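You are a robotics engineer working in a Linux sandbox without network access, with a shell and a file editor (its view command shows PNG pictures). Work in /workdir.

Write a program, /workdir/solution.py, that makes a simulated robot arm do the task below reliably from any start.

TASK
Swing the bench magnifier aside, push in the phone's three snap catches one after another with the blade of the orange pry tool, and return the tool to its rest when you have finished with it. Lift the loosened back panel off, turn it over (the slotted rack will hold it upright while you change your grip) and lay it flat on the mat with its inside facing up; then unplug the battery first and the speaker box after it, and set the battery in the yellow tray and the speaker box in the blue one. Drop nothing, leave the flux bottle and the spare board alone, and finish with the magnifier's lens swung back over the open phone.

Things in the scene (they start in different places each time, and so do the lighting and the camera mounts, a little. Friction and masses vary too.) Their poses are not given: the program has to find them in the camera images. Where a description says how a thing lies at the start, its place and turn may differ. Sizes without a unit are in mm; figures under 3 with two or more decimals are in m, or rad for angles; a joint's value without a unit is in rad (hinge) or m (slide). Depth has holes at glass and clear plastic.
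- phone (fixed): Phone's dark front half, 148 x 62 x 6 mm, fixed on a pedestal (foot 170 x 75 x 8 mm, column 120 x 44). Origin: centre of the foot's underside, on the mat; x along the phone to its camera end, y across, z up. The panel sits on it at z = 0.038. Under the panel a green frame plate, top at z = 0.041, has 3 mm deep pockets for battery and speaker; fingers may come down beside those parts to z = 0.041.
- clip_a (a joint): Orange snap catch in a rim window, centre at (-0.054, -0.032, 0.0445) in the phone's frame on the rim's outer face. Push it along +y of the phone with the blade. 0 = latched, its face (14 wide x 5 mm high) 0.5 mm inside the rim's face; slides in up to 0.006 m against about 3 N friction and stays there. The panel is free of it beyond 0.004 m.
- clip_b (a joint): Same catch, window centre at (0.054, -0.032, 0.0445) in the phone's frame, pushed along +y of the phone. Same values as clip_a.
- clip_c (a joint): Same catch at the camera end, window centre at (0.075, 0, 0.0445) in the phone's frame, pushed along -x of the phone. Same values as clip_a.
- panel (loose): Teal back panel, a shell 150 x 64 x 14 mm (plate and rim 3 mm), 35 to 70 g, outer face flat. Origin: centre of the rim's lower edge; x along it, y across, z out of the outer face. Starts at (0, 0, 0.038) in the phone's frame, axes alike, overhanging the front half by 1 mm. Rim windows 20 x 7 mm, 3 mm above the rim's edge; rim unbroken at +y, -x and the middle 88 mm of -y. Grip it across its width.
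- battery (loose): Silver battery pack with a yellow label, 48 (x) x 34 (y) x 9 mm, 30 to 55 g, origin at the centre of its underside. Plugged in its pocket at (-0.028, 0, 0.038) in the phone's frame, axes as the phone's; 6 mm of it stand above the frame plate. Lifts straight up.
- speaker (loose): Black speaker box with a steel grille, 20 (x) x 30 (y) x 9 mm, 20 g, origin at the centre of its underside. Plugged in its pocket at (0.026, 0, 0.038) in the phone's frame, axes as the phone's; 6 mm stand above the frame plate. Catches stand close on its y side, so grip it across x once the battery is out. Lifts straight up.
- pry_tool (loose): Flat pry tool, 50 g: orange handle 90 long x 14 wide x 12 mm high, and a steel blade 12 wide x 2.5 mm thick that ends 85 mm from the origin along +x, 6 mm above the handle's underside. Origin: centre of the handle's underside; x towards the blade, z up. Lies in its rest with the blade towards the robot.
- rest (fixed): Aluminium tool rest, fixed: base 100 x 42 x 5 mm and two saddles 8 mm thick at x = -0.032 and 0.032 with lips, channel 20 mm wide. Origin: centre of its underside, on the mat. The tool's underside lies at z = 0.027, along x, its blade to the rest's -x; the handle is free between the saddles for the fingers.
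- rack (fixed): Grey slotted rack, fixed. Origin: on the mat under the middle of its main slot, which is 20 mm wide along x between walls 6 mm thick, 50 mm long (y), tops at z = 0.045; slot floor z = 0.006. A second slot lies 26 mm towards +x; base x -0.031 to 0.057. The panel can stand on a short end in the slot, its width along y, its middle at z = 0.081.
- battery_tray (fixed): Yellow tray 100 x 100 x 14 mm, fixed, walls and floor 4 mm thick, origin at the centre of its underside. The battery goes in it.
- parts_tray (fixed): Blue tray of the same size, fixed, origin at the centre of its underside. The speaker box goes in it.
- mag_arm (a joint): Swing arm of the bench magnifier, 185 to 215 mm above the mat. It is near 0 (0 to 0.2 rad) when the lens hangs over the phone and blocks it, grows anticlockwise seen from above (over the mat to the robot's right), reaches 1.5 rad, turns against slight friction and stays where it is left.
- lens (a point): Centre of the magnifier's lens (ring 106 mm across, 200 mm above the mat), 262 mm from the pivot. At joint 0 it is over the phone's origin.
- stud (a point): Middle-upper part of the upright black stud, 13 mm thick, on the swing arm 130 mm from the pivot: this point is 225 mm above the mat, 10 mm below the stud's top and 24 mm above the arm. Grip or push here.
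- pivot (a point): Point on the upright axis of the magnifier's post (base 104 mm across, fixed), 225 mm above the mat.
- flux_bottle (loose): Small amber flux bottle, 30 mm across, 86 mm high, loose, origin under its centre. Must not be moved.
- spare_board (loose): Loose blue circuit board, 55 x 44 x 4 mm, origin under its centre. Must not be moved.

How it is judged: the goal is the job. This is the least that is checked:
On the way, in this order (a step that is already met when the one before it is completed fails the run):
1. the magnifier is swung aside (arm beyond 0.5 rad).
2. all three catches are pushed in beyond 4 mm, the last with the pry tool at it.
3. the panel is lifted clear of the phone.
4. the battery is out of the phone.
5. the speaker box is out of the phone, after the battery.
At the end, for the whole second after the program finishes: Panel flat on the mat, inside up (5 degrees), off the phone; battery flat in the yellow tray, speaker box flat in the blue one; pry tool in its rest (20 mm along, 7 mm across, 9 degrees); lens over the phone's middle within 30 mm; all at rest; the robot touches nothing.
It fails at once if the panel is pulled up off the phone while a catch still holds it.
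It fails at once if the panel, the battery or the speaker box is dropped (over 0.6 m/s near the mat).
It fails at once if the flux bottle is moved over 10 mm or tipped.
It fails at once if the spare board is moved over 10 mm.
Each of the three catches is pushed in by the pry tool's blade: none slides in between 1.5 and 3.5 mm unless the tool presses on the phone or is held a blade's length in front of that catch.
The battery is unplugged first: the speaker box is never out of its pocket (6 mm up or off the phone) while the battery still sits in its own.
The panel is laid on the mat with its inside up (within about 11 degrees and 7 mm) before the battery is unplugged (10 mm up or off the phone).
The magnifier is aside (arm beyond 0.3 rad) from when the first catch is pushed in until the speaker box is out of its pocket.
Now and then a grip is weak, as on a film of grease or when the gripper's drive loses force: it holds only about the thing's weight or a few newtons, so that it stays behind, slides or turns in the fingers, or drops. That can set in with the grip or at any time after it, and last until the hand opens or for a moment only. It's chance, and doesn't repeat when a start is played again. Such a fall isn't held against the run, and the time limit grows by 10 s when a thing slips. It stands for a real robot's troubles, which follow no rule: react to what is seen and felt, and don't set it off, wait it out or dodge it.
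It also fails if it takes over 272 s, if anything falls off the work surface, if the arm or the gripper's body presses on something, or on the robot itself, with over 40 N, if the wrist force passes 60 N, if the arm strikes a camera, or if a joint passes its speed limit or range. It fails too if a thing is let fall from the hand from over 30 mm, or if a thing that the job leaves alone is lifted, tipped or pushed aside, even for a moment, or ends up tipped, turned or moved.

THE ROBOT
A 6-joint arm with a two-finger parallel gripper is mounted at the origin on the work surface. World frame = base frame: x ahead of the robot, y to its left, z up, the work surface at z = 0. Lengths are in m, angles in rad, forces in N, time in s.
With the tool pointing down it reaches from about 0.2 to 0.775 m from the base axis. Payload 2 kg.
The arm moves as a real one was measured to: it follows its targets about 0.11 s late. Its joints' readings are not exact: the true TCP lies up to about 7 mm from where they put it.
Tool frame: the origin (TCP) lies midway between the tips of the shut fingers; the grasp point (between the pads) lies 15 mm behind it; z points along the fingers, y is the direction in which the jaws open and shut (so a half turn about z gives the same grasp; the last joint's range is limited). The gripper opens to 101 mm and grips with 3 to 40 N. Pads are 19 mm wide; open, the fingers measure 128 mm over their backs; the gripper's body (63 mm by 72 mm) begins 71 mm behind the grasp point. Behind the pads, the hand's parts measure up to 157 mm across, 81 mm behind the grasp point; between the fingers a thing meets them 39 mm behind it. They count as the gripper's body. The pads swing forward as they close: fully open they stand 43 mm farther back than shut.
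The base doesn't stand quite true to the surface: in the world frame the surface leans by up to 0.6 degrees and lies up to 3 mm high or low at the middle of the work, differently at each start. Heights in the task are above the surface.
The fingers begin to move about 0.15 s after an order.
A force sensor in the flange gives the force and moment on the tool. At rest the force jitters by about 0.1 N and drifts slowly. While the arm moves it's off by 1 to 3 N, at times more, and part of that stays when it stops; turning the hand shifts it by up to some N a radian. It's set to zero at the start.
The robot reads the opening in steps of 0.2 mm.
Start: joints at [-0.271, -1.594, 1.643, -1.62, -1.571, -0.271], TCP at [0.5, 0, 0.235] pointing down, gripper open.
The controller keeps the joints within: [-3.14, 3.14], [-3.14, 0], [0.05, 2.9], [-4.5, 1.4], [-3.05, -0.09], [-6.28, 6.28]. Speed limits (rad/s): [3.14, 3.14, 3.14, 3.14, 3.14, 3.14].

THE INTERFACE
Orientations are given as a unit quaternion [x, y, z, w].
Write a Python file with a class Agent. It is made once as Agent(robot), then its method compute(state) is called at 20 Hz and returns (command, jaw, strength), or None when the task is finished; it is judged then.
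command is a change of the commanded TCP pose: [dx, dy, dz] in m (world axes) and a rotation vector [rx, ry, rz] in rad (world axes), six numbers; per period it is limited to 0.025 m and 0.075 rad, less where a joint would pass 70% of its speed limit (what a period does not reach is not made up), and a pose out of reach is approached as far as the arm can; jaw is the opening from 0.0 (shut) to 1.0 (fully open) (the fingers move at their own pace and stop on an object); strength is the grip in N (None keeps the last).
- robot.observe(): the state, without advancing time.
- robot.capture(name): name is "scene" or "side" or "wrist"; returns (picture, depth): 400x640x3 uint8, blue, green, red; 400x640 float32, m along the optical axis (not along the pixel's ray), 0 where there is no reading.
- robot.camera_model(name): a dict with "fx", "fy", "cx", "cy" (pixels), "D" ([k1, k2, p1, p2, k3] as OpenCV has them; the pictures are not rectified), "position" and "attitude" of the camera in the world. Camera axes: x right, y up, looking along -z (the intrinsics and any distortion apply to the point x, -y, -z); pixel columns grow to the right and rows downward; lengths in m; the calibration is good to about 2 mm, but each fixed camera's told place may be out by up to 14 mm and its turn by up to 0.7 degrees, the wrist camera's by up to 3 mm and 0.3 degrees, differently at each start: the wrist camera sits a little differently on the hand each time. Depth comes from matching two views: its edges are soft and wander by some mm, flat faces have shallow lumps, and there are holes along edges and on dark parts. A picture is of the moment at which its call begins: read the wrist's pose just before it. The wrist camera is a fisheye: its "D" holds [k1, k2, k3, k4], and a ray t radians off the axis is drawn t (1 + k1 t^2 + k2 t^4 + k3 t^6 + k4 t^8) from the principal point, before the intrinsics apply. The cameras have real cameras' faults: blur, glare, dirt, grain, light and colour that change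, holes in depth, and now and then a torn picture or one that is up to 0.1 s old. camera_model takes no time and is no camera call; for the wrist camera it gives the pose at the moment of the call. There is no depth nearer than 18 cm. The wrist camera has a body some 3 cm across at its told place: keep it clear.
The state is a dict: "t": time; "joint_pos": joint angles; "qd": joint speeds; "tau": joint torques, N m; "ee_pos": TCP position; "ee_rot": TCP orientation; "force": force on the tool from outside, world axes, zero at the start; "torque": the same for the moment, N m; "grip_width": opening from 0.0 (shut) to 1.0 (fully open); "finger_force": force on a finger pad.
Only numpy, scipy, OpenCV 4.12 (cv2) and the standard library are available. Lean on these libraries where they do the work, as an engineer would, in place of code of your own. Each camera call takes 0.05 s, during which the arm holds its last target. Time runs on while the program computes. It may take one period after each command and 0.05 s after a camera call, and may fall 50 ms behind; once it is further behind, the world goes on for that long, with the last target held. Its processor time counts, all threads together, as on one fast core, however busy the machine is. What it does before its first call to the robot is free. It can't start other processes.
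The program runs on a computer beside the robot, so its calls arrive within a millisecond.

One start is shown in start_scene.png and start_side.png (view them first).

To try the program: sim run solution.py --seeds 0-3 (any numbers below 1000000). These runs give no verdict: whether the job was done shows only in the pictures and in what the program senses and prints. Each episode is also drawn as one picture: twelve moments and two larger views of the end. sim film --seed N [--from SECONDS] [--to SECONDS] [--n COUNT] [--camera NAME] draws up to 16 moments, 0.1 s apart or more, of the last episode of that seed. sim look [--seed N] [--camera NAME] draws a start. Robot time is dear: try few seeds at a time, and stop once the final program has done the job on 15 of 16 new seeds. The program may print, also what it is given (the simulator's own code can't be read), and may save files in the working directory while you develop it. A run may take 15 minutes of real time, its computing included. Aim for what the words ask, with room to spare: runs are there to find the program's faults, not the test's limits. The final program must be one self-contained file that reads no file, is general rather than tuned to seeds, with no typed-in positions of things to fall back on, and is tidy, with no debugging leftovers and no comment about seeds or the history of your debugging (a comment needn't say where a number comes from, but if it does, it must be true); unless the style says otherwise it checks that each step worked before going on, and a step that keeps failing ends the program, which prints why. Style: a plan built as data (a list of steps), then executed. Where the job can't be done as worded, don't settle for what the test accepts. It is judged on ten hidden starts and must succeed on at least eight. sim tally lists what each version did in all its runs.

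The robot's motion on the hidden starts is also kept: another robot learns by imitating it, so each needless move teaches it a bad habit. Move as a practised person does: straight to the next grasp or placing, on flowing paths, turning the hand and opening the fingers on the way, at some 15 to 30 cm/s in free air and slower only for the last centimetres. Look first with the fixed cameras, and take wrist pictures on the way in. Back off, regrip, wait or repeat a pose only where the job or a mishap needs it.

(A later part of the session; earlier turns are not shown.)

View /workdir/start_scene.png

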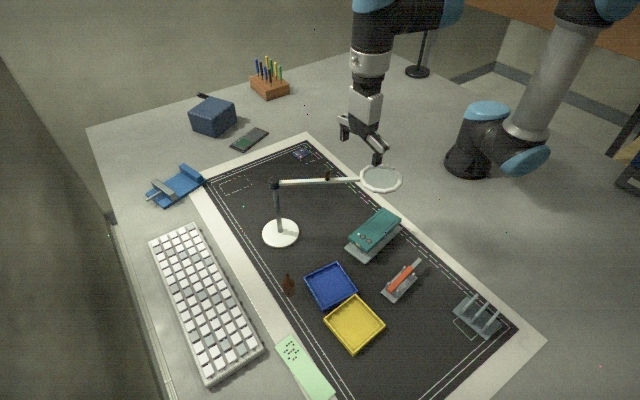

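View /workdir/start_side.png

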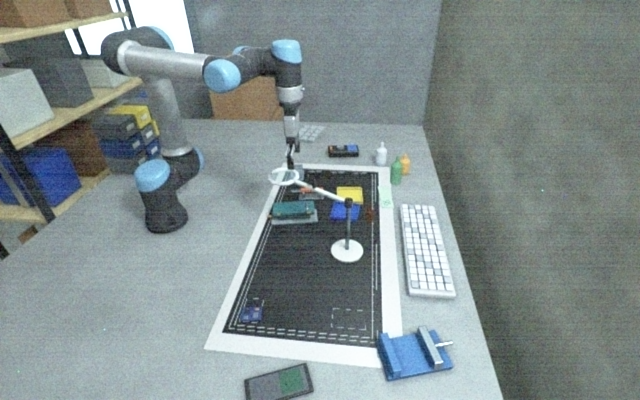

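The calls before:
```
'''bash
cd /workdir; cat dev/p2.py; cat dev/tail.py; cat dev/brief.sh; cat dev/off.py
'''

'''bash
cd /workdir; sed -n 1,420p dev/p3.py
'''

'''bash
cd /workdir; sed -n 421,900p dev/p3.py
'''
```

```text


# ------------------------------------------------------------------------------------------- the arm

PERIOD = 0.05
SMOOTHING = 6            # periods over which set points are averaged, which rounds starts, stops and corners
CRUISE, APPROACH, CREEP = 0.26, 0.09, 0.009
TURN_RATE, JOINT_RATE = 1.25, 1.8
BUMP_FORCE = 26.0
FULL_OPENING, PAD_HALF_WIDTH = 0.101, 0.0095


def setback(opening):
    """How far the finger tips stand behind the TCP; the pads swing on links 55 mm long."""
    shut = 0.0576
    return 0.055 * (np.sqrt(1 - shut ** 2) - np.sqrt(1 - (shut + opening / 0.11) ** 2))


def to_poses(vectors):
    """Poses from rows of x, y, z, yaw, pitch, roll."""
    return rigid(Rotation.from_euler("ZYX", vectors[..., 3:]), vectors[..., :3])


def to_vector(pose, near_yaw):
    yaw, pitch, roll = Rotation.from_matrix(pose[:3, :3]).as_euler("ZYX")
    return np.r_[pose[:3, 3], wrap(yaw, np.clip(near_yaw, -2.2, 2.2)), pitch, roll]


def posture(poses):
    """For a stack of hand poses: the joint angles (up to offsets), the centres of the wrist and forearm
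    housings, and whether the arm reaches the pose with room to spare."""
    upper, fore = 0.425, 0.3922
    axis = poses[:, :3, 2]
    wrist = poses[:, :3, 3] + 0.333 * axis
    pan = np.arctan2(wrist[:, 1], wrist[:, 0]) - np.arcsin(np.minimum(0.1333 / norm(wrist[:, :2], axis=1), 1))
    out, side = (np.c_[np.cos(a), np.sin(a), 0 * a] for a in (pan, pan + np.pi / 2))
    link = np.cross(side, axis)
    link /= norm(link, axis=1, keepdims=True)
    bend = wrist - 0.0997 * link
    ahead, up = (bend * out).sum(1), bend[:, 2] - 0.1625
    span = np.hypot(ahead, up)
    elbow = np.arccos(np.clip((span ** 2 - upper ** 2 - fore ** 2) / (2 * upper * fore), -1, 1))
    lift = np.arctan2(up, ahead) + np.arctan2(fore * np.sin(elbow), upper + fore * np.cos(elbow))
    sideways = (axis * side).sum(1)
    spin = np.arctan2((poses[:, :3, 0] * np.cross(axis, link)).sum(1), (poses[:, :3, 0] * link).sum(1))
    joints = np.c_[pan, lift, elbow, np.arctan2(link[:, 2], (link * out).sum(1)) - lift + elbow,
                   np.arcsin(sideways), spin]
    housings = np.stack([wrist, bend, bend - 0.126 * side], axis=1)
    return joints, housings, (span > 0.21) & (span < 0.795) & (ahead > 0.15) & (np.abs(sideways) < 0.93)


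def hand_spheres(opening):
    """Spheres (x, y, z, radius) in the hand's frame that cover the gripper and the wrist camera."""
    half, back = 1000 * opening / 2, 1000 * setback(opening)
    rows = [(0, 0, z, 46) for z in (135, 170, 205, 240, 280)] + [(90, 7, 174, 24), (55, 0, 195, 25)]
    for s in (-1, 1):
        rows += [(0, s * (half + 6), back + 9, 10), (0, s * (half + 7), back + 26, 12),
                 (0, s * (half + 11), back + 52, 19), (0, s * (half / 2 + 16), back / 2 + 78, 20),
                 (18, s * 22, 102, 18), (-18, s * 22, 102, 18)]
    return np.array(rows) / 1000


def load_spheres(name, held):
    """Spheres in the hand's frame that cover a thing held at the pose held."""
    rows = []
    for centre, size in BULK[name]:
        xs, ys = (np.linspace(-1, 1, int(s / 0.025) + 2) * max(s / 2 - 0.006, 0) for s in size[:2])
        rows += [(*apply(held, centre + (x, y, 0)), 0.008) for x in xs for y in ys]
    return np.array(rows)


class Arm:
    """Turns straight stretches between hand poses into smooth commands, and minds force and grip."""

    def __init__(self, state):
        self.state = state
        self.sent = self.tcp(state)
        self.forces = collections.deque([state["force"]] * 6, maxlen=6)
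        self.opening, self.strength = FULL_OPENING, 10.0
        self.load_width = None
        self.set_bench(np.eye(4))

    @staticmethod
    def tcp(state):
        return rigid(Rotation.from_quat(state["ee_rot"]), state["ee_pos"]) @ HALF_TURN_X

    def set_bench(self, bench):
        self.bench = bench
        self.hold(to_vector(inv(bench) @ self.sent, 0))

    def hold(self, vector):
        self.goal = vector
        self.recent = collections.deque([vector] * SMOOTHING, maxlen=SMOOTHING)

    @property
    def pose(self):
        return inv(self.bench) @ self.tcp(self.state)

    @property
    def target(self):
        return to_poses(self.goal)

    @property
    def width(self):
        return self.state["grip_width"] * FULL_OPENING

    @property
    def weak(self):
        return self.state["finger_force"] < 0.3 * self.strength

    def sense(self, state):
        self.state = state
        self.forces.append(state["force"])

    def command(self):
        self.recent.append(self.goal)
        pose = self.bench @ to_poses(np.mean(self.recent, axis=0))
        shift = pose[:3, 3] - self.sent[:3, 3]
        turn = Rotation.from_matrix(pose[:3, :3] @ self.sent[:3, :3].T).as_rotvec()
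        change = np.r_[shift, turn] / max(1, norm(shift) / 0.022, norm(turn) / 0.073)
        self.sent = rigid(Rotation.from_rotvec(change[3:]) * Rotation.from_matrix(self.sent[:3, :3]),
                          self.sent[:3, 3] + change[:3])
        return change, self.opening / FULL_OPENING, self.strength

    def force(self):
        """Recent mean of the force on the hand. The sensor wanders, so only its changes are used."""
        return np.mean(list(self.forces)[-3:], axis=0)

    def accept_force(self):
        self.forces.extend([self.forces[-1]] * self.forces.maxlen)

    def halt(self):
        """Stop where the hand is, which also takes the pressure off a contact."""
        self.hold(np.r_[self.pose[:3, 3], to_vector(self.pose, self.goal[3])[3:]])

    def tick(self):
        """Let one period pass, and object if the load is lost or the hand bumps into something."""
        yield
        if self.load_width is not None and self.width < self.load_width - 0.003:
            self.load_width = None
            raise Failure("the load slipped out of the fingers")
        if norm(self.forces[-1] - self.forces[0]) > BUMP_FORCE:
            self.halt()
            self.accept_force()
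            raise Failure("the hand met something unexpected")

    @staticmethod
    def path(start, corners, speed):
        """Set points, one per period, from the vector start through the corners."""
        knots = np.vstack([start] + [np.linspace(a, b, 7)[1:] for a, b in zip([start, *corners], corners)])
        steps, joint_steps = np.diff(knots, axis=0), wrap(np.diff(posture(to_poses(knots))[0], axis=0))
        times = np.cumsum(np.max([norm(steps[:, :3], axis=1) / speed, norm(steps[:, 3:], axis=1) / TURN_RATE,
                                  np.abs(joint_steps).max(1) / JOINT_RATE], axis=0) + 1e-6)
        ticks = np.linspace(0, times[-1], max(1, int(np.ceil(times[-1] / PERIOD - 0.2))) + 1)[1:]
        return np.column_stack([np.interp(ticks, np.r_[0, times], column) for column in knots.T])

    def stretch(self, pose, speed):
        return self.path(self.goal, [to_vector(pose, self.goal[3])], speed)

    def follow(self, path):
        for self.goal in path:
            yield from self.tick()

    def move(self, pose, speed=APPROACH):
        """Head for pose. This returns before the hand is there, so that the next move blends in."""
        yield from self.follow(self.stretch(pose, speed))

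    def settle(self, tolerance=0.0015):
        """Wait until the fingers and the camera have all but arrived."""
        for _ in range(SMOOTHING + 12):
            if norm((self.pose - self.target) @ [[0, 0.09], [0, 0], [0, 0.17], [1, 1]], axis=0).max() < tolerance:
                return
            yield from self.tick()
        # The controller has dropped part of a command: count from where the hand really is.
        self.sent = self.tcp(self.state)
        for _ in range(SMOOTHING):
            yield from self.tick()

    def creep(self, pose, force, speed=CREEP):
        """Move slowly towards pose and stop if that takes the given force; returns whether it did."""
        start = self.force()
        direction = self.bench[:3, :3] @ (pose[:3, 3] - self.pose[:3, 3])
        direction /= norm(direction)
        path = self.stretch(pose, speed)
        for self.goal in [*path, *[path[-1]] * (SMOOTHING - 1)]:
            yield from self.tick()
            if (start - self.forces[-1]) @ direction > force:
                self.halt()
                self.accept_force()
                return True
        return False

    def close(self, width, strength):
        """Shut the fingers on something of the given width, giving way to any push; returns whether it is there.

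        They are sent only a little past it, so that they do not swing on into it if it slips.
        """
        start = self.force()
        self.opening, self.strength = max(width - 0.008, 0), strength
        widths = []
        while len(widths) < 6 or (widths[-3] - widths[-1] > 0.0003 and len(widths) < 40):
            yield
            push = (self.forces[-1] - start) @ self.bench[:3, :3]
            if norm(push) > 6:
                self.hold(self.goal + np.r_[np.clip(push * 1.5e-5, -0.0005, 0.0005), 0, 0, 0])
            widths.append(self.width)
        self.accept_force()
        return -0.004 < self.width - width < 0.003

    def release(self, opening):
        """Open the fingers and wait until they are clear."""
        self.load_width, self.opening = None, opening
        clear = min(opening - 0.002, self.width + 0.008)
        for _ in range(20):
            if self.width > clear:
                break
            yield
        self.accept_force()


import pickle as _pk, os as _os, time as _tm
np.set_printoptions(precision=3, suppress=True, linewidth=200)
_name='/workdir/data/tmp_%d_%d.pkl'%(_tm.time()*1000,_os.getpid()); _f=open(_name,'wb',buffering=0); print('FILE',_name)
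_cap=Job.capture
def _capture(self,name):
    r=_cap(self,name)
    _pk.dump(('view',name,self.arm.state['t'],self.robot.camera_model(name),r[1],r[2].astype(np.float32),r[3],r[4],dict(self.things),self.load,self.held,self.mat,self.mat_size),_f); return r
Job.capture=_capture
_cmp=Agent.compute
def _compute(self,st):
    r=_cmp(self,st); a=self.job.arm
    _pk.dump(('log',st,a.sent,a.opening,a.bench,self.job.load),_f); return r
Agent.compute=_compute
grep -E '^seed.*(ran|stopped)|peaks|could not|stopping|again|weak|found|Error|Trace|line |job is done|lens [0-9]|height|down|standing|rack [01]|mount|DROP' dev/last.log | sed -E 's/^ +//; s/peaks \(.*\): //' | awk '/^seed/{printf "\n%s\n",$0;next} /could not|stopping|Error|DROP|found|weak/{printf "\n  %s\n",$0;next} {printf "%s | ",$0}'; echo
import sys,time; sys.path.insert(0,'/workdir/dev')
from ld import *
from geo import hcol
exec(open('/workdir/dev/p1.py').read()+open('/workdir/dev/p2.py').read()+open('/workdir/dev/p3.py').read())
np.set_printoptions(precision=3,suppress=True,linewidth=200)
_L={}
def views(seed):
    R=stream(f'/workdir/data/run_{seed}.pkl'); out=[]
    for r in R:
        if r[0]!='view' or r[1]!='wrist' or r[11] is None: continue
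        if 'w' not in _L: _L['w']=Lens(r[3])
        j=Job.__new__(Job); j.mat,j.mat_size,j.things,j.mat_thickness=r[11],r[12],r[8],.00285; v=View(_L['w'],r[4],r[5],r[6],r[7],j.ground); v.job=j; v.t,v.things,v.load,v.held=r[2],r[8],r[9],r[10]; out.append(v)
    return out
def logs(seed): return [r[1:] for r in stream(f'/workdir/data/run_{seed}.pkl') if r[0]=='log']
def draw(im,v,T,box,c=(0,255,0),k=1,off=(0,0)):
    pts,_,_=visible_edges(box,apply(inv(T),v.camera[:3,3]))
    for u in v.pixels(apply(T,pts)): cv2.circle(im,tuple((((u-off)+.5)*k-.5).round().astype(int).tolist()),1,c,-1)
def sheet(V,name='pics/v.png',cols=4,k=1.5,depth=False):
    ims=[]
    for v in V:
        im=cv2.resize(v.picture[50:290,160:480],None,fx=k,fy=k,interpolation=cv2.INTER_CUBIC)
        im=np.clip(im*max(1,min(3,70/np.median(im))),0,255).astype(np.uint8)
        cv2.putText(im,'%.1f'%v.t,(5,20),0,.6,(0,255,255),1); ims.append(im)
        if depth:
            z=v.cloud[...,2].copy(); z[~v.valid]=-1; ims.append(cv2.resize(hcol(z,*depth)[50:290,160:480],None,fx=k,fy=k,interpolation=0))
    while len(ims)%cols: ims.append(ims[0]*0)
    cv2.imwrite(name,np.vstack([np.hstack(ims[i:i+cols]) for i in range(0,len(ims),cols)]))
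```

```text


# ------------------------------------------------------------------------------------------- the job

ROOM = 0.02              # clearance that is sought round the hand and its load
STANDOFF = -0.012        # where the blade waits before a window
TOOL_SLIP = 0.003        # shift of the blade's tip in the hand that shows a loose grip
STUD_WIDTH, STUD_OPENING = 0.013, 0.042
TOOL_WIDTH, TOOL_OPENING = 0.014, 0.036
PANEL_WIDTH, PANEL_OPENING = 0.064, 0.084
TRAYS = {"battery": "yellow", "speaker": "blue"}
PART_GAP = 0.013         # by how much the fingers open beyond a part's width


def panel_grips(panel, inside):
    """Hand poses in the panel's frame that grip it across its middle from one face and can be had from above.

    The hand leans along the panel, by about half of the quarter turn that follows, and its camera is
    uppermost when the panel is put down. The pads' leading corners stop short of the far face.
    """
    face = HALF_TURN_X if inside else np.eye(4)
    spare = 0.0025 if inside or panel[2, 3] < 0.03 else 0.001
    grips = []
    for yaw, pitch in itertools.product((0, np.pi), np.radians((-45, -35) if inside else (30, 37, 45))):
        corner = np.array([np.sign(pitch) * PAD_HALF_WIDTH, 0, setback(PANEL_WIDTH)])
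        spot = frame(corner[0] * (1 - abs(pitch) / (np.pi / 4)), 0, spare - 0.007, 0, pitch)
        grips.append(face @ frame(yaw=yaw) @ spot @ frame(*-corner))
    return [grip for grip in grips if (panel @ grip)[2, 2] > 0.4]


def upper_hull(x, y):
    """Indices of the points at which a string pulled taut over the points (x rising) bends."""
    corners = [0]
    while corners[-1] < len(x) - 1:
        here = corners[-1]
        corners.append(here + 1 + np.argmax((y[here + 1:] - y[here]) / (x[here + 1:] - x[here])))
    return corners


def squared(held):
    """Pose in the hand of a thing that was about at held, once the jaws have squared and centred it."""
    across = np.abs(held[1, :3]).argmax()
    axis = held[:3, across] * np.sign(held[1, across])
    pose = rigid(Rotation.from_rotvec(np.cross(axis, (0, 1, 0))), (0, 0, 0)) @ held
    pose[:3, 3] = held[:3, 3] * (1, 0, 1)
    return pose


class Job:
    """What is known of the bench, and the steps of the plan."""

    def __init__(self, robot):
        self.robot = robot
        self.arm = Arm(robot.observe())
        self.lenses = {}
        self.mount = np.zeros(3)         # correction to the wrist camera's place, in the hand's frame
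        self.things = {}                 # poses of the things that are not in the hand
        self.load = self.held = None     # name of the thing in the hand and its pose there
        self.strayed = set()             # things that lie where a mishap left them
        self.pushed = set()              # catches that are in
        self.placed = set()              # things that have been seen to lie where they belong
        self.attempt = 0                 # how often the present step has failed before
        self.mat = self.mat_size = self.mat_thickness = None
        self.bare = self.clutter = self.phone_bearing = None
        self.rest_known = self.height_known = False

    # ---- seeing

    def on_mat(self, points, margin=-0.025):
        return within(self.mat, points, *self.mat_size + margin)

    def ground(self, points):
        """The points on bare mat, and those on the table round it raised by the mat's thickness."""
        table = ~self.on_mat(points, 0.055)
        keep = self.on_mat(points) | table if self.mat_thickness is not None else self.on_mat(points)
        for name, pose in self.things.items():
            keep &= ~within(levelled(pose), points, *BULK[name][0, 1, :2] / 2 + 0.012)
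        return (points + np.outer(table, (0, 0, self.mat_thickness or 0)))[keep]

    def capture(self, name):
        hand = inv(self.arm.bench) @ Arm.tcp(self.robot.observe())
        model = self.robot.camera_model(name)
        picture, depth = self.robot.capture(name)
        if name not in self.lenses:
            self.lenses[name] = Lens(model)
        camera = inv(self.arm.bench) @ rigid(Rotation.from_quat(model["attitude"]), model["position"]) @ HALF_TURN_X
        if name == "wrist":
            camera[:3, 3] += hand[:3, :3] @ self.mount
        return self.lenses[name], picture, depth, camera, hand

    def look(self, read, still=True):
        """Take up to three wrist pictures, until read makes sense of one; returns what it makes of it."""
        if still:
            yield from self.arm.settle()
        for pictures_left in (2, 1, 0):
            try:
                return read(View(*self.capture("wrist"), self.ground))
            except Failure as failure:
                print("   (again:", failure, ")")  # DEBUG
                if not pictures_left:
                    raise
            yield from self.arm.tick()

    def see(self, view, name, z=None, least=0.35):
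        """Measure a thing that lies about where it was last seen, and level at height z if that is given."""
        rough = inv(view.level) @ self.things[name]
        if z is not None:
            rough = levelled(rough, z)
        if name in POCKETS:
            pose = fit_part(view, name, rough)
        elif z is not None:
            pose, outline, _ = fit_thing(view, name, rough)
            print("   see", name, round(outline, 2))  # DEBUG
            if outline < least:
                raise Failure(f"cannot make out the {name}")
        else:
            pose = self.fit_loose(view, name, rough, UNROLLED if name == "tool" else FREE)
        print("   moved", name, (to_vector(inv(rough) @ pose, 0) * (1e3, 1e3, 1e3, 57, 57, 57)).round(1))  # DEBUG
        self.things[name] = view.level @ pose
        return self.things[name]

    @staticmethod
    def fit_loose(view, name, rough, axes, above_height=0.002):
        """Fit the tool or the panel on both outline and depth."""
        cloud = view.points_of("orange") if name == "tool" else view.band(above_height, 0.3)[::2]
        pose, outline, surface = fit_thing(view, name, rough, axes, cloud)
        print("   loose", name, round(outline, 2), round(surface, 2))  # DEBUG
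        if outline < 0.6 and surface < 0.7:
            raise Failure(f"cannot make out the {name}")
        return pose

    def see_load(self, view):
        """Pose in the hand at which the view shows the tool or the panel, which may have turned there."""
        hand = inv(view.level) @ view.hand
        pads = frame(z=setback(self.arm.width) + 0.008)
        for pitch in np.radians((0, 20, -20, 40, -40)):
            rough = hand @ pads @ frame(pitch=pitch) @ inv(pads) @ self.held
            with contextlib.suppress(Failure):
                held = inv(hand) @ self.fit_loose(view, self.load, rough, BETWEEN_PADS)
                print("   in hand", (to_vector(inv(self.held) @ held, 0) * (1e3, 1e3, 1e3, 57, 57, 57)).round(1))  # DEBUG
                return held
        raise Failure(f"cannot make out the {self.load} in the fingers")

    def see_phone(self, view):
        """Measure the shut phone by its panel."""
        self.things["phone"] = self.see(view, "panel", PANEL_ON_PHONE[2, 3]) @ inv(PANEL_ON_PHONE)
        self.things.update({name: self.things["phone"] @ pocket for name, pocket in POCKETS.items()})

    def see_magnifier(self, view):
        self.things["magnifier"] = view.level @ fit_magnifier(view, self.things["magnifier"])
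        self.bare |= find_bare(view)

    def see_rack(self, view, axes, least):
        pose, share, count = fit_rack(view.band(0.025, 0.05), levelled(self.things["rack"]), axes)
        print("   rack", round(share, 2), count, (to_vector(inv(self.things["rack"]) @ view.level @ pose, 0) * (1e3, 1e3, 1e3, 57, 57, 57)).round(1))  # DEBUG
        if share < 0.6 or count < least:
            raise Failure("cannot make out the rack")
        self.things["rack"] = view.level @ pose

    def locate(self, view, name):
        """Find a thing wherever it has come to lie."""
        if name == "tool":
            return locate_tool(view)
        for tray in ("yellow", "blue"):
            with contextlib.suppress(Failure):
                self.see(view, tray, 0.0, 0.7)
        strays = view.band(0.002, 0.17)
        strays = strays[self.on_mat(strays, 0.06)]
        for other, pose in self.things.items():
            if other != name:
                known = (PANEL_SHELL if other == "panel" else BULK[other]) + [[0, 0, 0], [0.006, 0.006, 0]]
                strays = strays[box_distance(apply(inv(pose) @ view.level, strays), known) > 0.003]
        if name == "panel":
            return locate_panel(view, strays, levelled(self.things["rack"]), self.things[name])
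        return locate_part(view, name, strays, self.things[name])

    def note_place(self, view, name):
        """Note whether a thing that the view has just shown lies where the job wants it in the end."""
        pose = inv(view.level) @ self.things[name]
        if name == "panel":
            there = (pose[2, 2] < -np.cos(0.05) and pose[2, 3] < 0.0105
                     and self.on_mat(apply(pose, [(0.07, 0, 0), (-0.07, 0, 0)]), 0).all())
        elif name == "tool":
            offset = to_vector(inv(levelled(self.things["rest"]) @ TOOL_IN_REST) @ pose, 0)
            there = (np.abs(offset[:5]) < (0.015, 0.007, 0.003, 0.1, 0.06)).all()
        else:
            there = (within(self.things[TRAYS[name]], pose[:3, 3], 0.04, 0.04)
                     and abs(pose[2, 3] - TRAY_FLOOR) < 0.0025 and pose[2, 2] > np.cos(0.06))
        print("   place", name, there, to_vector(pose, 0).round(4))  # DEBUG
        if there:
            self.placed.add(name)

    # ---- keeping clear

    def clearance(self, poses, opening, load=None, ignore=()):
        """Least gap between the robot with its load (name, pose in the hand) and anything else, for each pose."""
        poses = np.array(poses)
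        spheres = np.vstack([hand_spheres(opening)] + ([load_spheres(*load)] if load else []))
        _, housings, reachable = posture(poses)
        centres = np.einsum("nij,sj->nsi", poses[:, :3, :3], spheres[:, :3]) + poses[:, None, :3, 3]
        centres = np.concatenate([centres, housings], axis=1).reshape(-1, 3)
        radii = np.r_[spheres[:, 3], [0.065] * 3]
        gaps = np.minimum(centres[:, 2], 0.12) if "mat" not in ignore else np.full(len(centres), 0.12)
        obstacles = [(pose, BULK[name]) for name, pose in self.things.items() if name not in ignore]
        for pose, solid in obstacles + [(np.eye(4), box[None]) for box in self.clutter]:
            local = apply(inv(pose), centres)
            low, high = bounds_of(solid)
            near = ((local > low - 0.1) & (local < high + 0.1)).all(1)
            if near.any():
                gaps[near] = np.minimum(gaps[near], box_distance(local[near], solid))
        return np.where(reachable, (gaps.reshape(len(poses), -1) - radii).min(1), -1.0)

    @staticmethod
    def choose(options, room, cost, what):
        """The cheapest of the options, where each millimetre of missing room counts heavily against one."""
        scored = [(cost(option) + 300 * max(ROOM - gap, 0), k, gap)
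                  for k, option in enumerate(options) if (gap := room(option)) > -0.004]
        if not scored:
            raise Failure(f"there is no room to {what}")
        print("   choose", what, min(scored)[1], round(min(scored)[2], 3))  # DEBUG
        return options[min(scored)[1]]

    def effort(self, pose):
        """Rough time it takes to bring the hand to pose."""
        change = to_vector(pose, self.arm.goal[3]) - self.arm.goal
        return np.hypot(norm(change[:3]) / CRUISE, norm(change[3:]) / TURN_RATE)

    @property
    def carried(self):
        return (self.load, self.held) if self.load else None

    def route(self, pose, opening):
        """Set points to pose, straight or on a line pulled taut over what is in the way; None if that is blocked."""
        arm = self.arm
        start, end = arm.goal, to_vector(pose, arm.goal[3])
        shares = (1 - np.cos(np.linspace(0, np.pi, 21))) / 2
        line = start + np.outer(shares, end - start)

        def gaps_at(vectors):
            return self.clearance(to_poses(vectors), opening, self.carried)
        gaps = gaps_at(line)
        least = min(gaps[0], gaps[-1], ROOM) - 0.003
        corners = [0, len(line) - 1]
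        if gaps.min() < least:
            # Near its ends the way need not be much clearer than the ends themselves.
            length = norm((end - start) * (1, 1, 0, 0.08, 0.08, 0.08))
            wanted = np.minimum(gaps[0] + 0.3 * length * shares, gaps[-1] + 0.3 * length * (1 - shares)) - 0.003
            wanted = np.minimum(wanted, ROOM + 0.005)
            for _ in range(40):
                blocked = gaps < wanted
                if not blocked.any():
                    break
                line[blocked, 2] += np.clip((wanted - gaps)[blocked], 0.006, 0.02)
                gaps[blocked] = gaps_at(line[blocked])
            corners = upper_hull(shares, line[:, 2])
        path = arm.path(start, line[corners[1:]], CRUISE)
        return path if gaps_at(path).min() > min(least, 0.005) - 0.005 else None

    def travel(self, pose, opening=None):
        """Go to pose through free air, setting the fingers on the way."""
        path = self.route(pose, opening or self.arm.width)
        if path is None:
            raise Failure("there is no clear way for the hand")
        print("   travel", round(path[:, 2].max(), 3), path[-1].round(2))  # DEBUG
        self.arm.opening = opening or self.arm.opening
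        yield from self.arm.follow(path)

    def free_spot(self, name, lying):
        """Where on bare mat the hand can soonest put the load; lying is its pose there, up to place and yaw."""
        bare = cv2.morphologyEx(self.bare.astype(np.uint8), cv2.MORPH_CLOSE, np.ones((3, 3), np.uint8))
        for other in self.strayed & set(self.things):
            bare[within(levelled(self.things[other]), REACH.at(0), 0.08, 0.04)] = 0
        free = cv2.distanceTransform(bare * self.on_mat(REACH.at(0), -0.015), cv2.DIST_L2, 3) * REACH.cell
        centres = REACH.xy[::4, ::4][free[::4, ::4] > 0.04]
        outline = np.array([(x, y) for x in np.linspace(-0.075, 0.075, 9) for y in (-0.032, 0, 0.032)] +
                           [(x, y) for x in (-0.015, 0.015) for y in (-0.052, 0.052)])
        options = []
        for yaw in np.arange(0, 2 * np.pi, np.pi / 12):
            turned = frame(yaw=yaw) @ lying
            margin = REACH.lookup(free, centres[:, None] + outline @ frame(yaw=-yaw)[:2, :2]).min(1)
            change = to_vector(turned @ inv(self.held), self.arm.goal[3]) - self.arm.goal
            cost = np.hypot(norm(centres + change[:2], axis=1) / CRUISE, norm(change[3:]) / TURN_RATE)
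            cost += 150 * np.maximum(ROOM - margin, 0)
            options += [(cost[k], frame(*centres[k]) @ turned) for k in np.argsort(cost)[:90:3] if margin[k] > 0.01]
        options.sort(key=lambda option: option[0])
        for first in range(0, len(options), 15):
            spots = [spot for _, spot in options[first:first + 15]]
            hands = [above(spot @ inv(self.held), height) for spot in spots for height in (0, 0.04, 0.09, 0.14)]
            rooms = self.clearance(hands, PANEL_OPENING, ignore=("mat",)).reshape(len(spots), -1).min(1)
            for spot in itertools.islice(itertools.compress(spots, rooms > ROOM), 3):
                path = self.route(above(spot @ inv(self.held), 0.035), self.arm.width)
                if path is not None and path[:, 2].max() < 0.2:
                    return spot
        raise Failure(f"there is no free place on the mat for the {name}")

    # ---- gripping and letting go

    def reach(self, name, hand):
        """Come in along the fingers to the grip pose; feel the way if the thing lies where it fell."""
        yield from self.arm.move(hand @ frame(z=0.022))
        if name not in self.strayed:
            yield from self.arm.move(hand)
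        elif (yield from self.arm.creep(hand, 4.0, 0.015)) and norm((self.arm.pose - hand)[:3, 3]) > 0.004:
            raise Failure(f"something is in the fingers' way beside the {name}")
        yield from self.arm.settle(0.003)

    def pick_up(self, name, width, strength, height, gripped=None):
        """Grip a thing that lies between the fingers and lift it; if the grip feels weak, take it anew.

        gripped is a step that is run once the fingers have shut.
        """
        arm = self.arm
        opening, hand = arm.opening, arm.target
        for _ in range(3):
            if not (yield from arm.close(width, strength)):
                raise Failure(f"the fingers shut to {arm.width * 1000:.0f} mm on the {name}")
            arm.load_width = arm.width
            self.load, self.held = name, squared(inv(arm.pose) @ self.things[name])
            resting = self.things.pop(name)
            self.placed.discard(name)
            if gripped:
                yield from gripped(resting)
            for point in arm.stretch(above(arm.target, 0.012), 0.04):
                if arm.weak:
                    break
                yield from arm.follow([point])
            else:
                yield from arm.move(above(arm.target, height - 0.012), 0.13)
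                self.strayed.discard(name)
                return
            print(f"the grip on the {name} feels weak; taking it anew")
            yield from arm.move(hand, 0.04)
            yield from arm.settle()
            yield from self.let_go(opening)
        raise Failure(f"the grip on the {name} stays weak")

    def set_down(self, hand, doubt=0.003):
        """Lower the load until it is felt to rest, which should be within doubt of the given hand pose."""
        yield from self.arm.move(above(hand, doubt + 0.01))
        yield from self.arm.move(above(hand, doubt + 0.001), 0.045)
        felt = yield from self.arm.creep(above(hand, -0.006), 3.0)
        print("   down", felt, round(1000 * (self.arm.pose - hand)[2, 3], 1))  # DEBUG
        return self.arm.pose[2, 3] - hand[2, 3]

    def let_go(self, opening):
        self.things[self.load] = self.arm.pose @ self.held
        self.load = self.held = None
        yield from self.arm.release(opening)

    def leave(self, opening, z):
        """Let go of the load where it belongs, see that it lies there (level at height z, if given), and rise."""
        name = self.load
        yield from self.let_go(opening)

        def read(view):
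            self.see(view, name, z)
            self.note_place(view, name)
            if name not in self.placed:
                raise Failure(f"the {name} does not lie as it should")
        yield from self.look(read, still=False)
        yield from self.arm.move(above(self.arm.target, 0.04), 0.15)

    def put_aside(self):
        """Lay a load that can no longer be trusted on the mat, feeling all the way, and let go of it."""
        lying = frame(z=0.005) if self.load == "tool" else frame(z=0.007)
        if self.load == "panel" and (self.held[2, 2] < 0):
            lying = lying @ HALF_TURN_X
        hand = self.free_spot(self.load, lying) @ inv(self.held)
        yield from self.travel(above(hand, 0.08))
        yield from self.arm.creep(hand, 4.0, 0.02)
        yield from self.let_go(self.arm.width + 0.02)

    def recover(self, name):
        """After a failure: get clear and, unless the step's thing is still held, find out where it is."""
        arm = self.arm
        if self.load and arm.load_width is not None:
            if self.attempt < 3 or self.load in POCKETS:
                yield from arm.move(above(arm.target, 0.015))
                return
            yield from self.put_aside()
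        elif self.load:
            yield from self.let_go(min(arm.width + 0.025, FULL_OPENING))
        else:
            yield from arm.release(min(max(arm.opening, arm.width + 0.015), FULL_OPENING))
        if not self.things:
            return
        yield from arm.move(above(arm.target, 0.05), 0.15)
        if name is None:
            return
        self.strayed.add(name)
        spot = self.things[name][:2, 3]

        def read(view):
            self.things[name] = view.level @ self.locate(view, name)
            self.note_place(view, name)
        for height, first in ((0.13, 0), (0.19, np.pi / 2), (0.16, np.pi)):
            poses = [frame(*spot, height + extra, arm.goal[3] + first + turn) @ frame(-0.07)
                     for extra in (0, 0.05, 0.12) for turn in np.radians((0, -45, 45, -90, 90))]
            yield from self.travel(self.choose(poses, lambda pose: self.clearance([pose], PANEL_OPENING)[0],
                                               self.effort, f"look for the {name}"), PANEL_OPENING)
            with contextlib.suppress(Failure):
                yield from self.look(read)
                print("   found", name, to_vector(self.things[name], 0).round(3))  # DEBUG
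                return
        raise Failure(f"cannot find the {name}")

    # ---- the first look and the magnifier

    def survey(self):
        shots = [self.capture(name) for name in ("scene", "side", "wrist")]
        scene, side, wrist = (View(*shot) for shot in shots)
        align(scene, wrist)
        align(side, wrist)
        self.mat, self.mat_size = find_mat([wrist, scene])
        wrist = View(*shots[2], self.ground)
        things = find_things(wrist, scene, side, self.on_mat(REACH.at(0), 0.025))
        self.bare = find_bare(wrist)
        around = wrist.band(-0.008, 0.004)
        self.mat_thickness = -np.median(around[self.on_mat(around, 0.15) & ~self.on_mat(around, 0.055), 2])
        print("   mat", self.mat_thickness)  # DEBUG
```

```text
        self.clutter = find_clutter(wrist, lambda points: self.on_mat(points, 0.03))
        self.phone_bearing = np.arctan2(*(things["phone"] - things["magnifier"])[1::-1, 3])
        self.things = things
        self.arm.set_bench(self.arm.bench @ wrist.level)
        yield

    def swing_magnifier(self, angle):
        """Lead the arm by its stud to the given angle from the phone."""
        arm = self.arm
        grip = min((frame(STUD_RADIUS, 0, 0.215, yaw) for yaw in (0, np.pi)),
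                   key=lambda grip: self.effort(self.things["magnifier"] @ grip))
        yield from self.travel(above(self.things["magnifier"] @ grip, 0.04), STUD_OPENING)
        yield from self.look(self.see_magnifier)
        start = self.things["magnifier"]
        yield from arm.move(start @ grip)
        yield from arm.settle(0.008)
        if not (yield from arm.close(STUD_WIDTH, 6.0)):
            raise Failure("the fingers missed the stud")
        sweep = wrap(self.phone_bearing + angle - heading(start))
        for yaw in np.linspace(0, sweep, int(abs(sweep) / 0.055) + 2)[1:]:
            self.things["magnifier"] = start @ frame(yaw=yaw)
            yield from arm.follow([to_vector(self.things["magnifier"] @ grip, arm.goal[3])])
        yield from arm.settle(0.002)
        if abs(arm.width - STUD_WIDTH) > 0.004:
            raise Failure("the stud slipped out of the fingers")
        yield from arm.release(STUD_OPENING)
        yield from arm.move(above(arm.target, 0.045), 0.15)

    def check_lens(self):
        yield from self.look(self.see_magnifier)
        miss = norm((self.things["magnifier"] @ frame(LENS_RADIUS) - self.things["phone"])[:2, 3])
        print("   lens", round(miss * 1000, 1), wrap(heading(self.things["magnifier"]) - self.phone_bearing))  # DEBUG
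        if miss > 0.022:
            self.phone_bearing = np.arctan2(*(self.things["phone"] - self.things["magnifier"])[1::-1, 3])
            raise Failure(f"the lens is {miss * 1000:.0f} mm from the phone's middle")

    # ---- the pry tool

    def take_tool(self):
        strayed = "tool" in self.strayed
        tool = self.things["tool"]
        grip = frame(z=-0.005 if tool[2, 3] > 0.02 and not strayed else 0.002)
        if strayed:
            grip = self.choose([frame(x) @ grip for x in (0, -0.01, 0.01, -0.02, 0.02)],
                               lambda grip: self.clearance([tool @ grip], TOOL_OPENING, ignore=("tool", "mat"))[0],
                               lambda grip: 100 * abs(grip[0, 3]), "grip the pry tool")
        yield from self.travel(tool @ grip @ frame(z=0.05), TOOL_OPENING)

        def read(view):
            self.bare |= find_bare(view)
            return self.see(view, "tool", None if strayed else TOOL_IN_REST[2, 3])
        yield from self.reach("tool", (yield from self.look(read)) @ grip)
        yield from self.pick_up("tool", TOOL_WIDTH, 40.0, 0.035, self.gauge_tool)

    def gauge_tool(self, resting):
        """Measure the tool in the fingers while it still lies on its support, which fixes its height."""
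        def read(view):
            hand = inv(view.level) @ view.hand
            pose, outline, _ = fit_thing(view, "tool", inv(view.level) @ resting)
            if outline < 0.5:
                raise Failure("cannot make out the pry tool in the fingers")
            return inv(hand) @ pose
        self.held = yield from self.look(read, still=False)
        if not self.rest_known:
            # The jaws have centred the tool, so the offset that the camera still sees is its own error.
            error = self.held[1, 3]
            self.mount[1] -= error
            self.held[1, 3] = 0
            self.things["rest"] = resting @ frame(y=-error) @ inv(TOOL_IN_REST)
            self.rest_known = True
            print("   mount", round(error * 1000, 1))  # DEBUG

    def blade_pose(self, catch, slant, depth):
        """Hand pose that puts the leading corner of the blade depth inside a catch's window."""
        spread = max(2 * BLADE_HALF_WIDTH * np.cos(slant) - CATCH_DEPTH * abs(np.tan(slant)), 0)
        rise = (0, 0, 0.0015, -0.0015)[self.attempt % 4]
        corner = self.things["phone"] @ WINDOWS[catch] @ frame(depth, -np.sign(slant) * spread / 2, rise, slant)
        return corner @ frame(y=np.sign(slant) * BLADE_HALF_WIDTH) @ inv(self.held @ BLADE_TIP)

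    def push_catch(self, catch):
        """Push a catch home with the blade, slanting the tool if something stands before the window."""
        arm = self.arm

        def room(slant):
            poses = [self.blade_pose(catch, slant, depth) for depth in (STANDOFF, CATCH_DEPTH)]
            return self.clearance(poses, arm.width, self.carried, ("phone", "panel", "mat", *POCKETS)).min()

        def read(view):
            """How far the blade is in, and how far its tip has shifted in the hand."""
            self.see_phone(view)
            held = self.see_load(view)
            tip = inv(self.things["phone"] @ WINDOWS[catch]) @ view.hand @ held @ BLADE_TIP
            shift = norm(((held - self.held) @ BLADE_TIP)[::2, 3])
            print("   tip", (tip[:3, 3] * 1000).round(1), round(shift * 1000, 1))  # DEBUG
            if shift > TOOL_SLIP or self.attempt:
                self.held = held
            return tip[0, 3] + BLADE_HALF_WIDTH * abs(tip[1, 0]), shift

        slant = self.choose(np.radians(range(-55, 56, 5)), room, abs, f"reach catch {catch}")
        yield from self.travel(self.blade_pose(catch, slant, STANDOFF))
        depth, shift = yield from self.look(read)
        if shift <= TOOL_SLIP and not arm.weak:
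            yield from arm.move(self.blade_pose(catch, slant, -0.003), 0.04)
            back = self.blade_pose(catch, slant, STANDOFF)
            try:
                yield from arm.creep(self.blade_pose(catch, slant, CATCH_DEPTH + 0.002), 7.0)
                depth, shift = yield from self.look(read, still=False)
            except Failure:
                yield from arm.move(back, 0.06)
                raise
            yield from arm.move(back, 0.06)
        if depth > CATCH_DEPTH - 0.0013:
            self.pushed.add(catch)
        elif shift > TOOL_SLIP or arm.weak:
            yield from self.return_tool()
            raise Failure("the pry tool was loose in the fingers and has been put back")
        else:
            raise Failure(f"the blade went only {depth * 1000:.1f} mm in")

    def return_tool(self):
        def hand_pose():
            # If the tool has slid, it goes back a little off centre so that the fingers miss the saddles.
            offset = inv(self.held)[0, 3]
            return self.things["rest"] @ TOOL_IN_REST @ frame(np.clip(offset, -0.014, 0.014) - offset) @ inv(self.held)

        def read(view):
            held = self.see_load(view)
            if norm(((held - self.held) @ BLADE_TIP)[::2, 3]) > TOOL_SLIP:
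                self.held = held
            with contextlib.suppress(Failure):
                self.see_rack(view, PLANAR, 300)
        yield from self.travel(above(hand_pose(), 0.035))
        yield from self.look(read)
        if (yield from self.set_down(hand_pose())) > 0.003:
            raise Failure("the pry tool met the rest too high")
        yield from self.leave(TOOL_OPENING, TOOL_IN_REST[2, 3])

    def tool_finished(self):
        return self.pushed == set(WINDOWS) and "tool" in self.placed

    # ---- the panel

    def standing(self, way):
        slot, yaw, pitch = way
        return self.things["rack"] @ frame(slot, 0, STANDING_HEIGHT, yaw, pitch)

    def ways_to_stand(self, held):
        """Each way (slot, yaw, pitch) to stand the panel in the rack, with the room it leaves for both grips."""
        ways = {}
        for way in itertools.product(SLOTS, (0, np.pi), (-np.pi / 2, np.pi / 2)):
            panel = self.standing(way)
            hand = panel @ inv(held)
            if hand[2, 2] > 0.3:
                poses = [hand, above(hand, 0.06)] + [panel @ grip for grip in panel_grips(panel, True)]
                rooms = self.clearance(poses, PANEL_OPENING, ignore=("rack", "panel"))
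                ways[way] = min(rooms[:2].min(), rooms[2:].max(initial=-1))
        return ways

    def room_to_grip_panel(self, grip):
        hand = self.things["panel"] @ grip
        under = () if "panel" in self.strayed else ("phone", "rack", *POCKETS)
        return self.clearance([hand, hand @ frame(z=0.04)], PANEL_OPENING, ignore=("panel", "mat", *under)).min()

    def lift_panel(self):
        panel = self.things["panel"]
        grip = self.choose(
            panel_grips(panel, False),
            lambda grip: min(self.room_to_grip_panel(grip), max(self.ways_to_stand(inv(grip)).values(), default=-1)),
            lambda grip: self.effort(panel @ grip) + 3 * grip[2, 2], "grip the panel")
        yield from self.travel(panel @ grip @ frame(z=0.04), PANEL_OPENING)
        yield from self.look((lambda view: self.see(view, "panel")) if "panel" in self.strayed else self.see_phone)
        yield from self.reach("panel", self.things["panel"] @ grip)
        yield from self.pick_up("panel", PANEL_WIDTH, 35.0, 0.035)

    def stand_panel(self):
        arm = self.arm
        ways = self.ways_to_stand(self.held)
        way = self.choose(list(ways), ways.get, lambda way: self.effort(self.standing(way) @ inv(self.held)),
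                          "stand the panel in the rack")
        yield from self.travel(above(self.standing(way) @ inv(self.held), 0.06))

        def read(view):
            self.held = self.see_load(view)
            self.see_rack(view, (0,), 30)
        yield from self.look(read)
        slot, yaw, pitch = way
        hand = self.standing((slot + (0, 0.003, -0.003)[self.attempt % 3], yaw, pitch)) @ inv(self.held)
        yield from arm.move(above(hand, 0.055))
        yield from arm.move(above(hand, 0.043), 0.05)
        if (yield from arm.creep(above(hand, 0.034), 4.0, 0.015)):
            raise Failure("the panel met the top of a wall")
        yield from self.set_down(hand, 0.004)
        yield from self.let_go(PANEL_OPENING)
        yield from arm.move(arm.target @ frame(z=0.035), 0.15)

    def regrip_panel(self):
        """Take the panel from its inner side; from the first grip the hand swings over the panel's top."""
        arm = self.arm
        panel = self.things["panel"]
        grip = self.choose(panel_grips(panel, True), self.room_to_grip_panel, lambda grip: self.effort(panel @ grip),
                           "grip the panel from inside")
        hover = panel @ grip @ frame(z=0.045)
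        if "panel" in self.strayed:
            yield from self.travel(hover, PANEL_OPENING)
        else:
            shares = np.linspace(0, 1, 7)[1:]
            arch = arm.goal + np.outer(shares, to_vector(hover, arm.goal[3]) - arm.goal)
            arch[:, 2] += 0.035 * np.sin(np.pi * shares)
            yield from arm.follow(arm.path(arm.goal, arch, CRUISE))

        def read(view):
            if abs(panel[2, 0]) < 0.95:
                return self.see(view, "panel")
            pose = self.fit_loose(view, "panel", inv(view.level) @ panel, UPRIGHT, 0.05)
            print("   standing", (to_vector(inv(panel) @ view.level @ pose, 0) * (1e3, 1e3, 1e3, 57, 57, 57)).round(1))  # DEBUG
            return view.level @ pose
        self.things["panel"] = yield from self.look(read)
        yield from self.reach("panel", self.things["panel"] @ grip)
        yield from self.pick_up("panel", PANEL_WIDTH, 35.0, 0.06)

    def lay_panel(self):
        spot = self.free_spot("panel", frame(z=0.007) @ HALF_TURN_X)
        yield from self.travel(above(spot @ inv(self.held), 0.035))

        def read(view):
            self.held = self.see_load(view)
            return view.level @ spot @ inv(self.held)
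        yield from self.set_down((yield from self.look(read)))
        yield from self.leave(PANEL_OPENING, None)

    def panel_laid(self):
        return "panel" in self.placed

    def panel_turned(self):
        """Whether the panel can be taken from its inner side without standing it in the rack."""
        panel = self.things.get("panel")
        return panel is not None and panel[2, 2] < 0.25

    # ---- battery and speaker box

    def unplug(self, name, across):
        """Take a part out of its pocket with the jaws across the given axis, or pick it up where it fell."""
        arm = self.arm
        part, size = self.things[name], BULK[name][0, 1]
        pocket = self.things["phone"] @ POCKETS[name]
        seated = norm((part - pocket)[:2, 3]) < 0.008 and abs((part - pocket)[2, 3]) < 0.0025 and part[2, 2] > 0.997
        if seated:
            self.strayed.discard(name)
            part = self.things[name] = frame(*(part - pocket)[:2, 3]) @ pocket
        tips = FRAME_PLATE - POCKETS[name][2, 3] + 0.0007 if seated else 0.002
        options = [(size[axis], frame(0, 0, tips - setback(size[axis]), yaw + (1 - axis) * np.pi / 2))
                   for axis in ((across,) if seated else (0, 1)) for yaw in (0, np.pi)]
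        ignore = (name, "mat", "phone", *POCKETS) if seated else (name, "mat")
        width, grip = self.choose(
            options, lambda option: self.clearance([part @ option[1]], option[0] + PART_GAP, ignore=ignore)[0],
            lambda option: self.effort(part @ option[1]), f"grip the {name}")
        yield from self.travel(part @ grip @ frame(z=0.045), width + PART_GAP)
        found = yield from self.look(lambda view: self.see(view, name, POCKETS[name][2, 3] if seated else None))
        hand = found @ grip
        if seated and not self.height_known:
            yield from self.feel_plate(name, hand, setback(width + PART_GAP) - setback(width) + 0.0007)
        else:
            yield from self.reach(name, hand)
        yield from self.pick_up(name, width, 30.0, 0.033)

    def feel_plate(self, name, hand, gap):
        """Come down beside a part until the open fingers touch the frame plate, which should be gap below
        their tips at the pose hand. That tells the camera's error in height, and so the true grip pose."""
        arm = self.arm
        touch = above(hand, -gap)
        yield from arm.move(above(touch, 0.018))
        yield from arm.move(above(touch, 0.0045), 0.05)
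        if not (yield from arm.creep(above(touch, -0.005), 3.0, 0.006)):
            raise Failure("the fingers did not find the frame plate")
        error = (arm.pose - touch)[2, 3]
        print("   height", round(error * 1000, 1))  # DEBUG
        if error > 0.0045:
            raise Failure(f"a finger came down on the {name}")
        self.mount[2] += error
        self.height_known = True
        self.things[name] = above(self.things[name], error)
        yield from arm.move(above(hand, error), 0.05)
        yield from arm.settle(0.002)

    def put_in_tray(self, name):
        tray, opening = TRAYS[name], self.arm.width + PART_GAP

        def hand_at(yaw):
            return self.things[tray] @ frame(0, 0, TRAY_FLOOR, yaw) @ inv(self.held)

        def read(view):
            """Measure the tray, and tell whether the part still sits in the fingers as it was taken."""
            self.see(view, tray, 0.0)
            with contextlib.suppress(Failure):
                fit_part(view, name, inv(view.level) @ view.hand @ self.held)
                return True
            return False
        yaw = self.choose(np.arange(0, 2 * np.pi, np.pi / 12),
                          lambda yaw: self.clearance([hand_at(yaw)], opening, ignore=(tray, "mat"))[0],
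                          lambda yaw: self.effort(hand_at(yaw)), f"reach the {tray} tray")
        yield from self.travel(above(hand_at(yaw), 0.04))
        firm = yield from self.look(read)
        yield from self.set_down(hand_at(yaw), 0.003 if firm else 0.025)
        yield from self.leave(opening, TRAY_FLOOR)


# ------------------------------------------------------------------------------------------ the plan

@dataclasses.dataclass
class Step:
    name: str
    action: typing.Callable              # generator function of the job
    thing: str = None                    # what it handles; this is looked for if the step fails without it in hand
    back: str = None                     # the step from which to go on in that case
    skip: typing.Callable = None         # tells from the job whether there is nothing left for it to do


def catch_step(catch):
    return Step(f"push catch {catch}", lambda job: job.push_catch(catch), "tool", "take the pry tool",
                lambda job: catch in job.pushed)


def part_steps(name, across):
    def placed(job):
        return name in job.placed
    return [Step(f"unplug the {name}", lambda job: job.unplug(name, across), name, None, placed),
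            Step(f"set the {name} in the {TRAYS[name]} tray", lambda job: job.put_in_tray(name), name,
                 f"unplug the {name}", placed)]


PLAN = [
    Step("survey the bench", Job.survey),
    Step("swing the magnifier aside", lambda job: job.swing_magnifier(1.3)),
    Step("take the pry tool", Job.take_tool, "tool", None, Job.tool_finished),
    catch_step("a"),
    catch_step("b"),
    catch_step("c"),
    Step("return the pry tool", Job.return_tool, "tool", "take the pry tool", Job.tool_finished),
    Step("lift the panel", Job.lift_panel, "panel", None, Job.panel_turned),
    Step("stand the panel in the rack", Job.stand_panel, "panel", "lift the panel", Job.panel_turned),
    Step("change the grip", Job.regrip_panel, "panel", "lift the panel", Job.panel_laid),
    Step("lay the panel inside up", Job.lay_panel, "panel", "lift the panel", Job.panel_laid),
    *part_steps("battery", across=1),
    *part_steps("speaker", across=0),
    Step("swing the magnifier back", lambda job: job.swing_magnifier(0.03)),
    Step("check the lens", Job.check_lens, None, "swing the magnifier back"),
]
ATTEMPTS = 5


def execute(plan, job):
    """Run the steps in turn. After a failure, recover and try again; give up on a step that keeps failing."""
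    names = [step.name for step in plan]
    failures = collections.Counter()
    index = 0
    while index < len(plan):
        step = plan[index]
        job.attempt = failures[step.name]
        try:
            if not (step.skip and step.skip(job)):
                print(f"{job.arm.state['t']:.1f} s: {step.name}")
                yield from step.action(job)
            index += 1
        except Failure as failure:
            print(f"{job.arm.state['t']:.1f} s: could not {step.name}: {failure}")
            failures[step.name] += 1
            if failures[step.name] == ATTEMPTS:
                print(f"stopping: this step has failed {ATTEMPTS} times")
                return
            try:
                yield from job.recover(step.thing)
            except Failure as obstacle:
                print(f"stopping: {obstacle}")
                return
            if step.back and not job.load:
                index = names.index(step.back)
    print("the job is done")


class Agent:
    def __init__(self, robot):
        self.job = Job(robot)
        self.progress = execute(PLAN, self.job)

    def compute(self, state):
        self.job.arm.sense(state)
        for _ in self.progress:
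            return self.job.arm.command()
        return None
```

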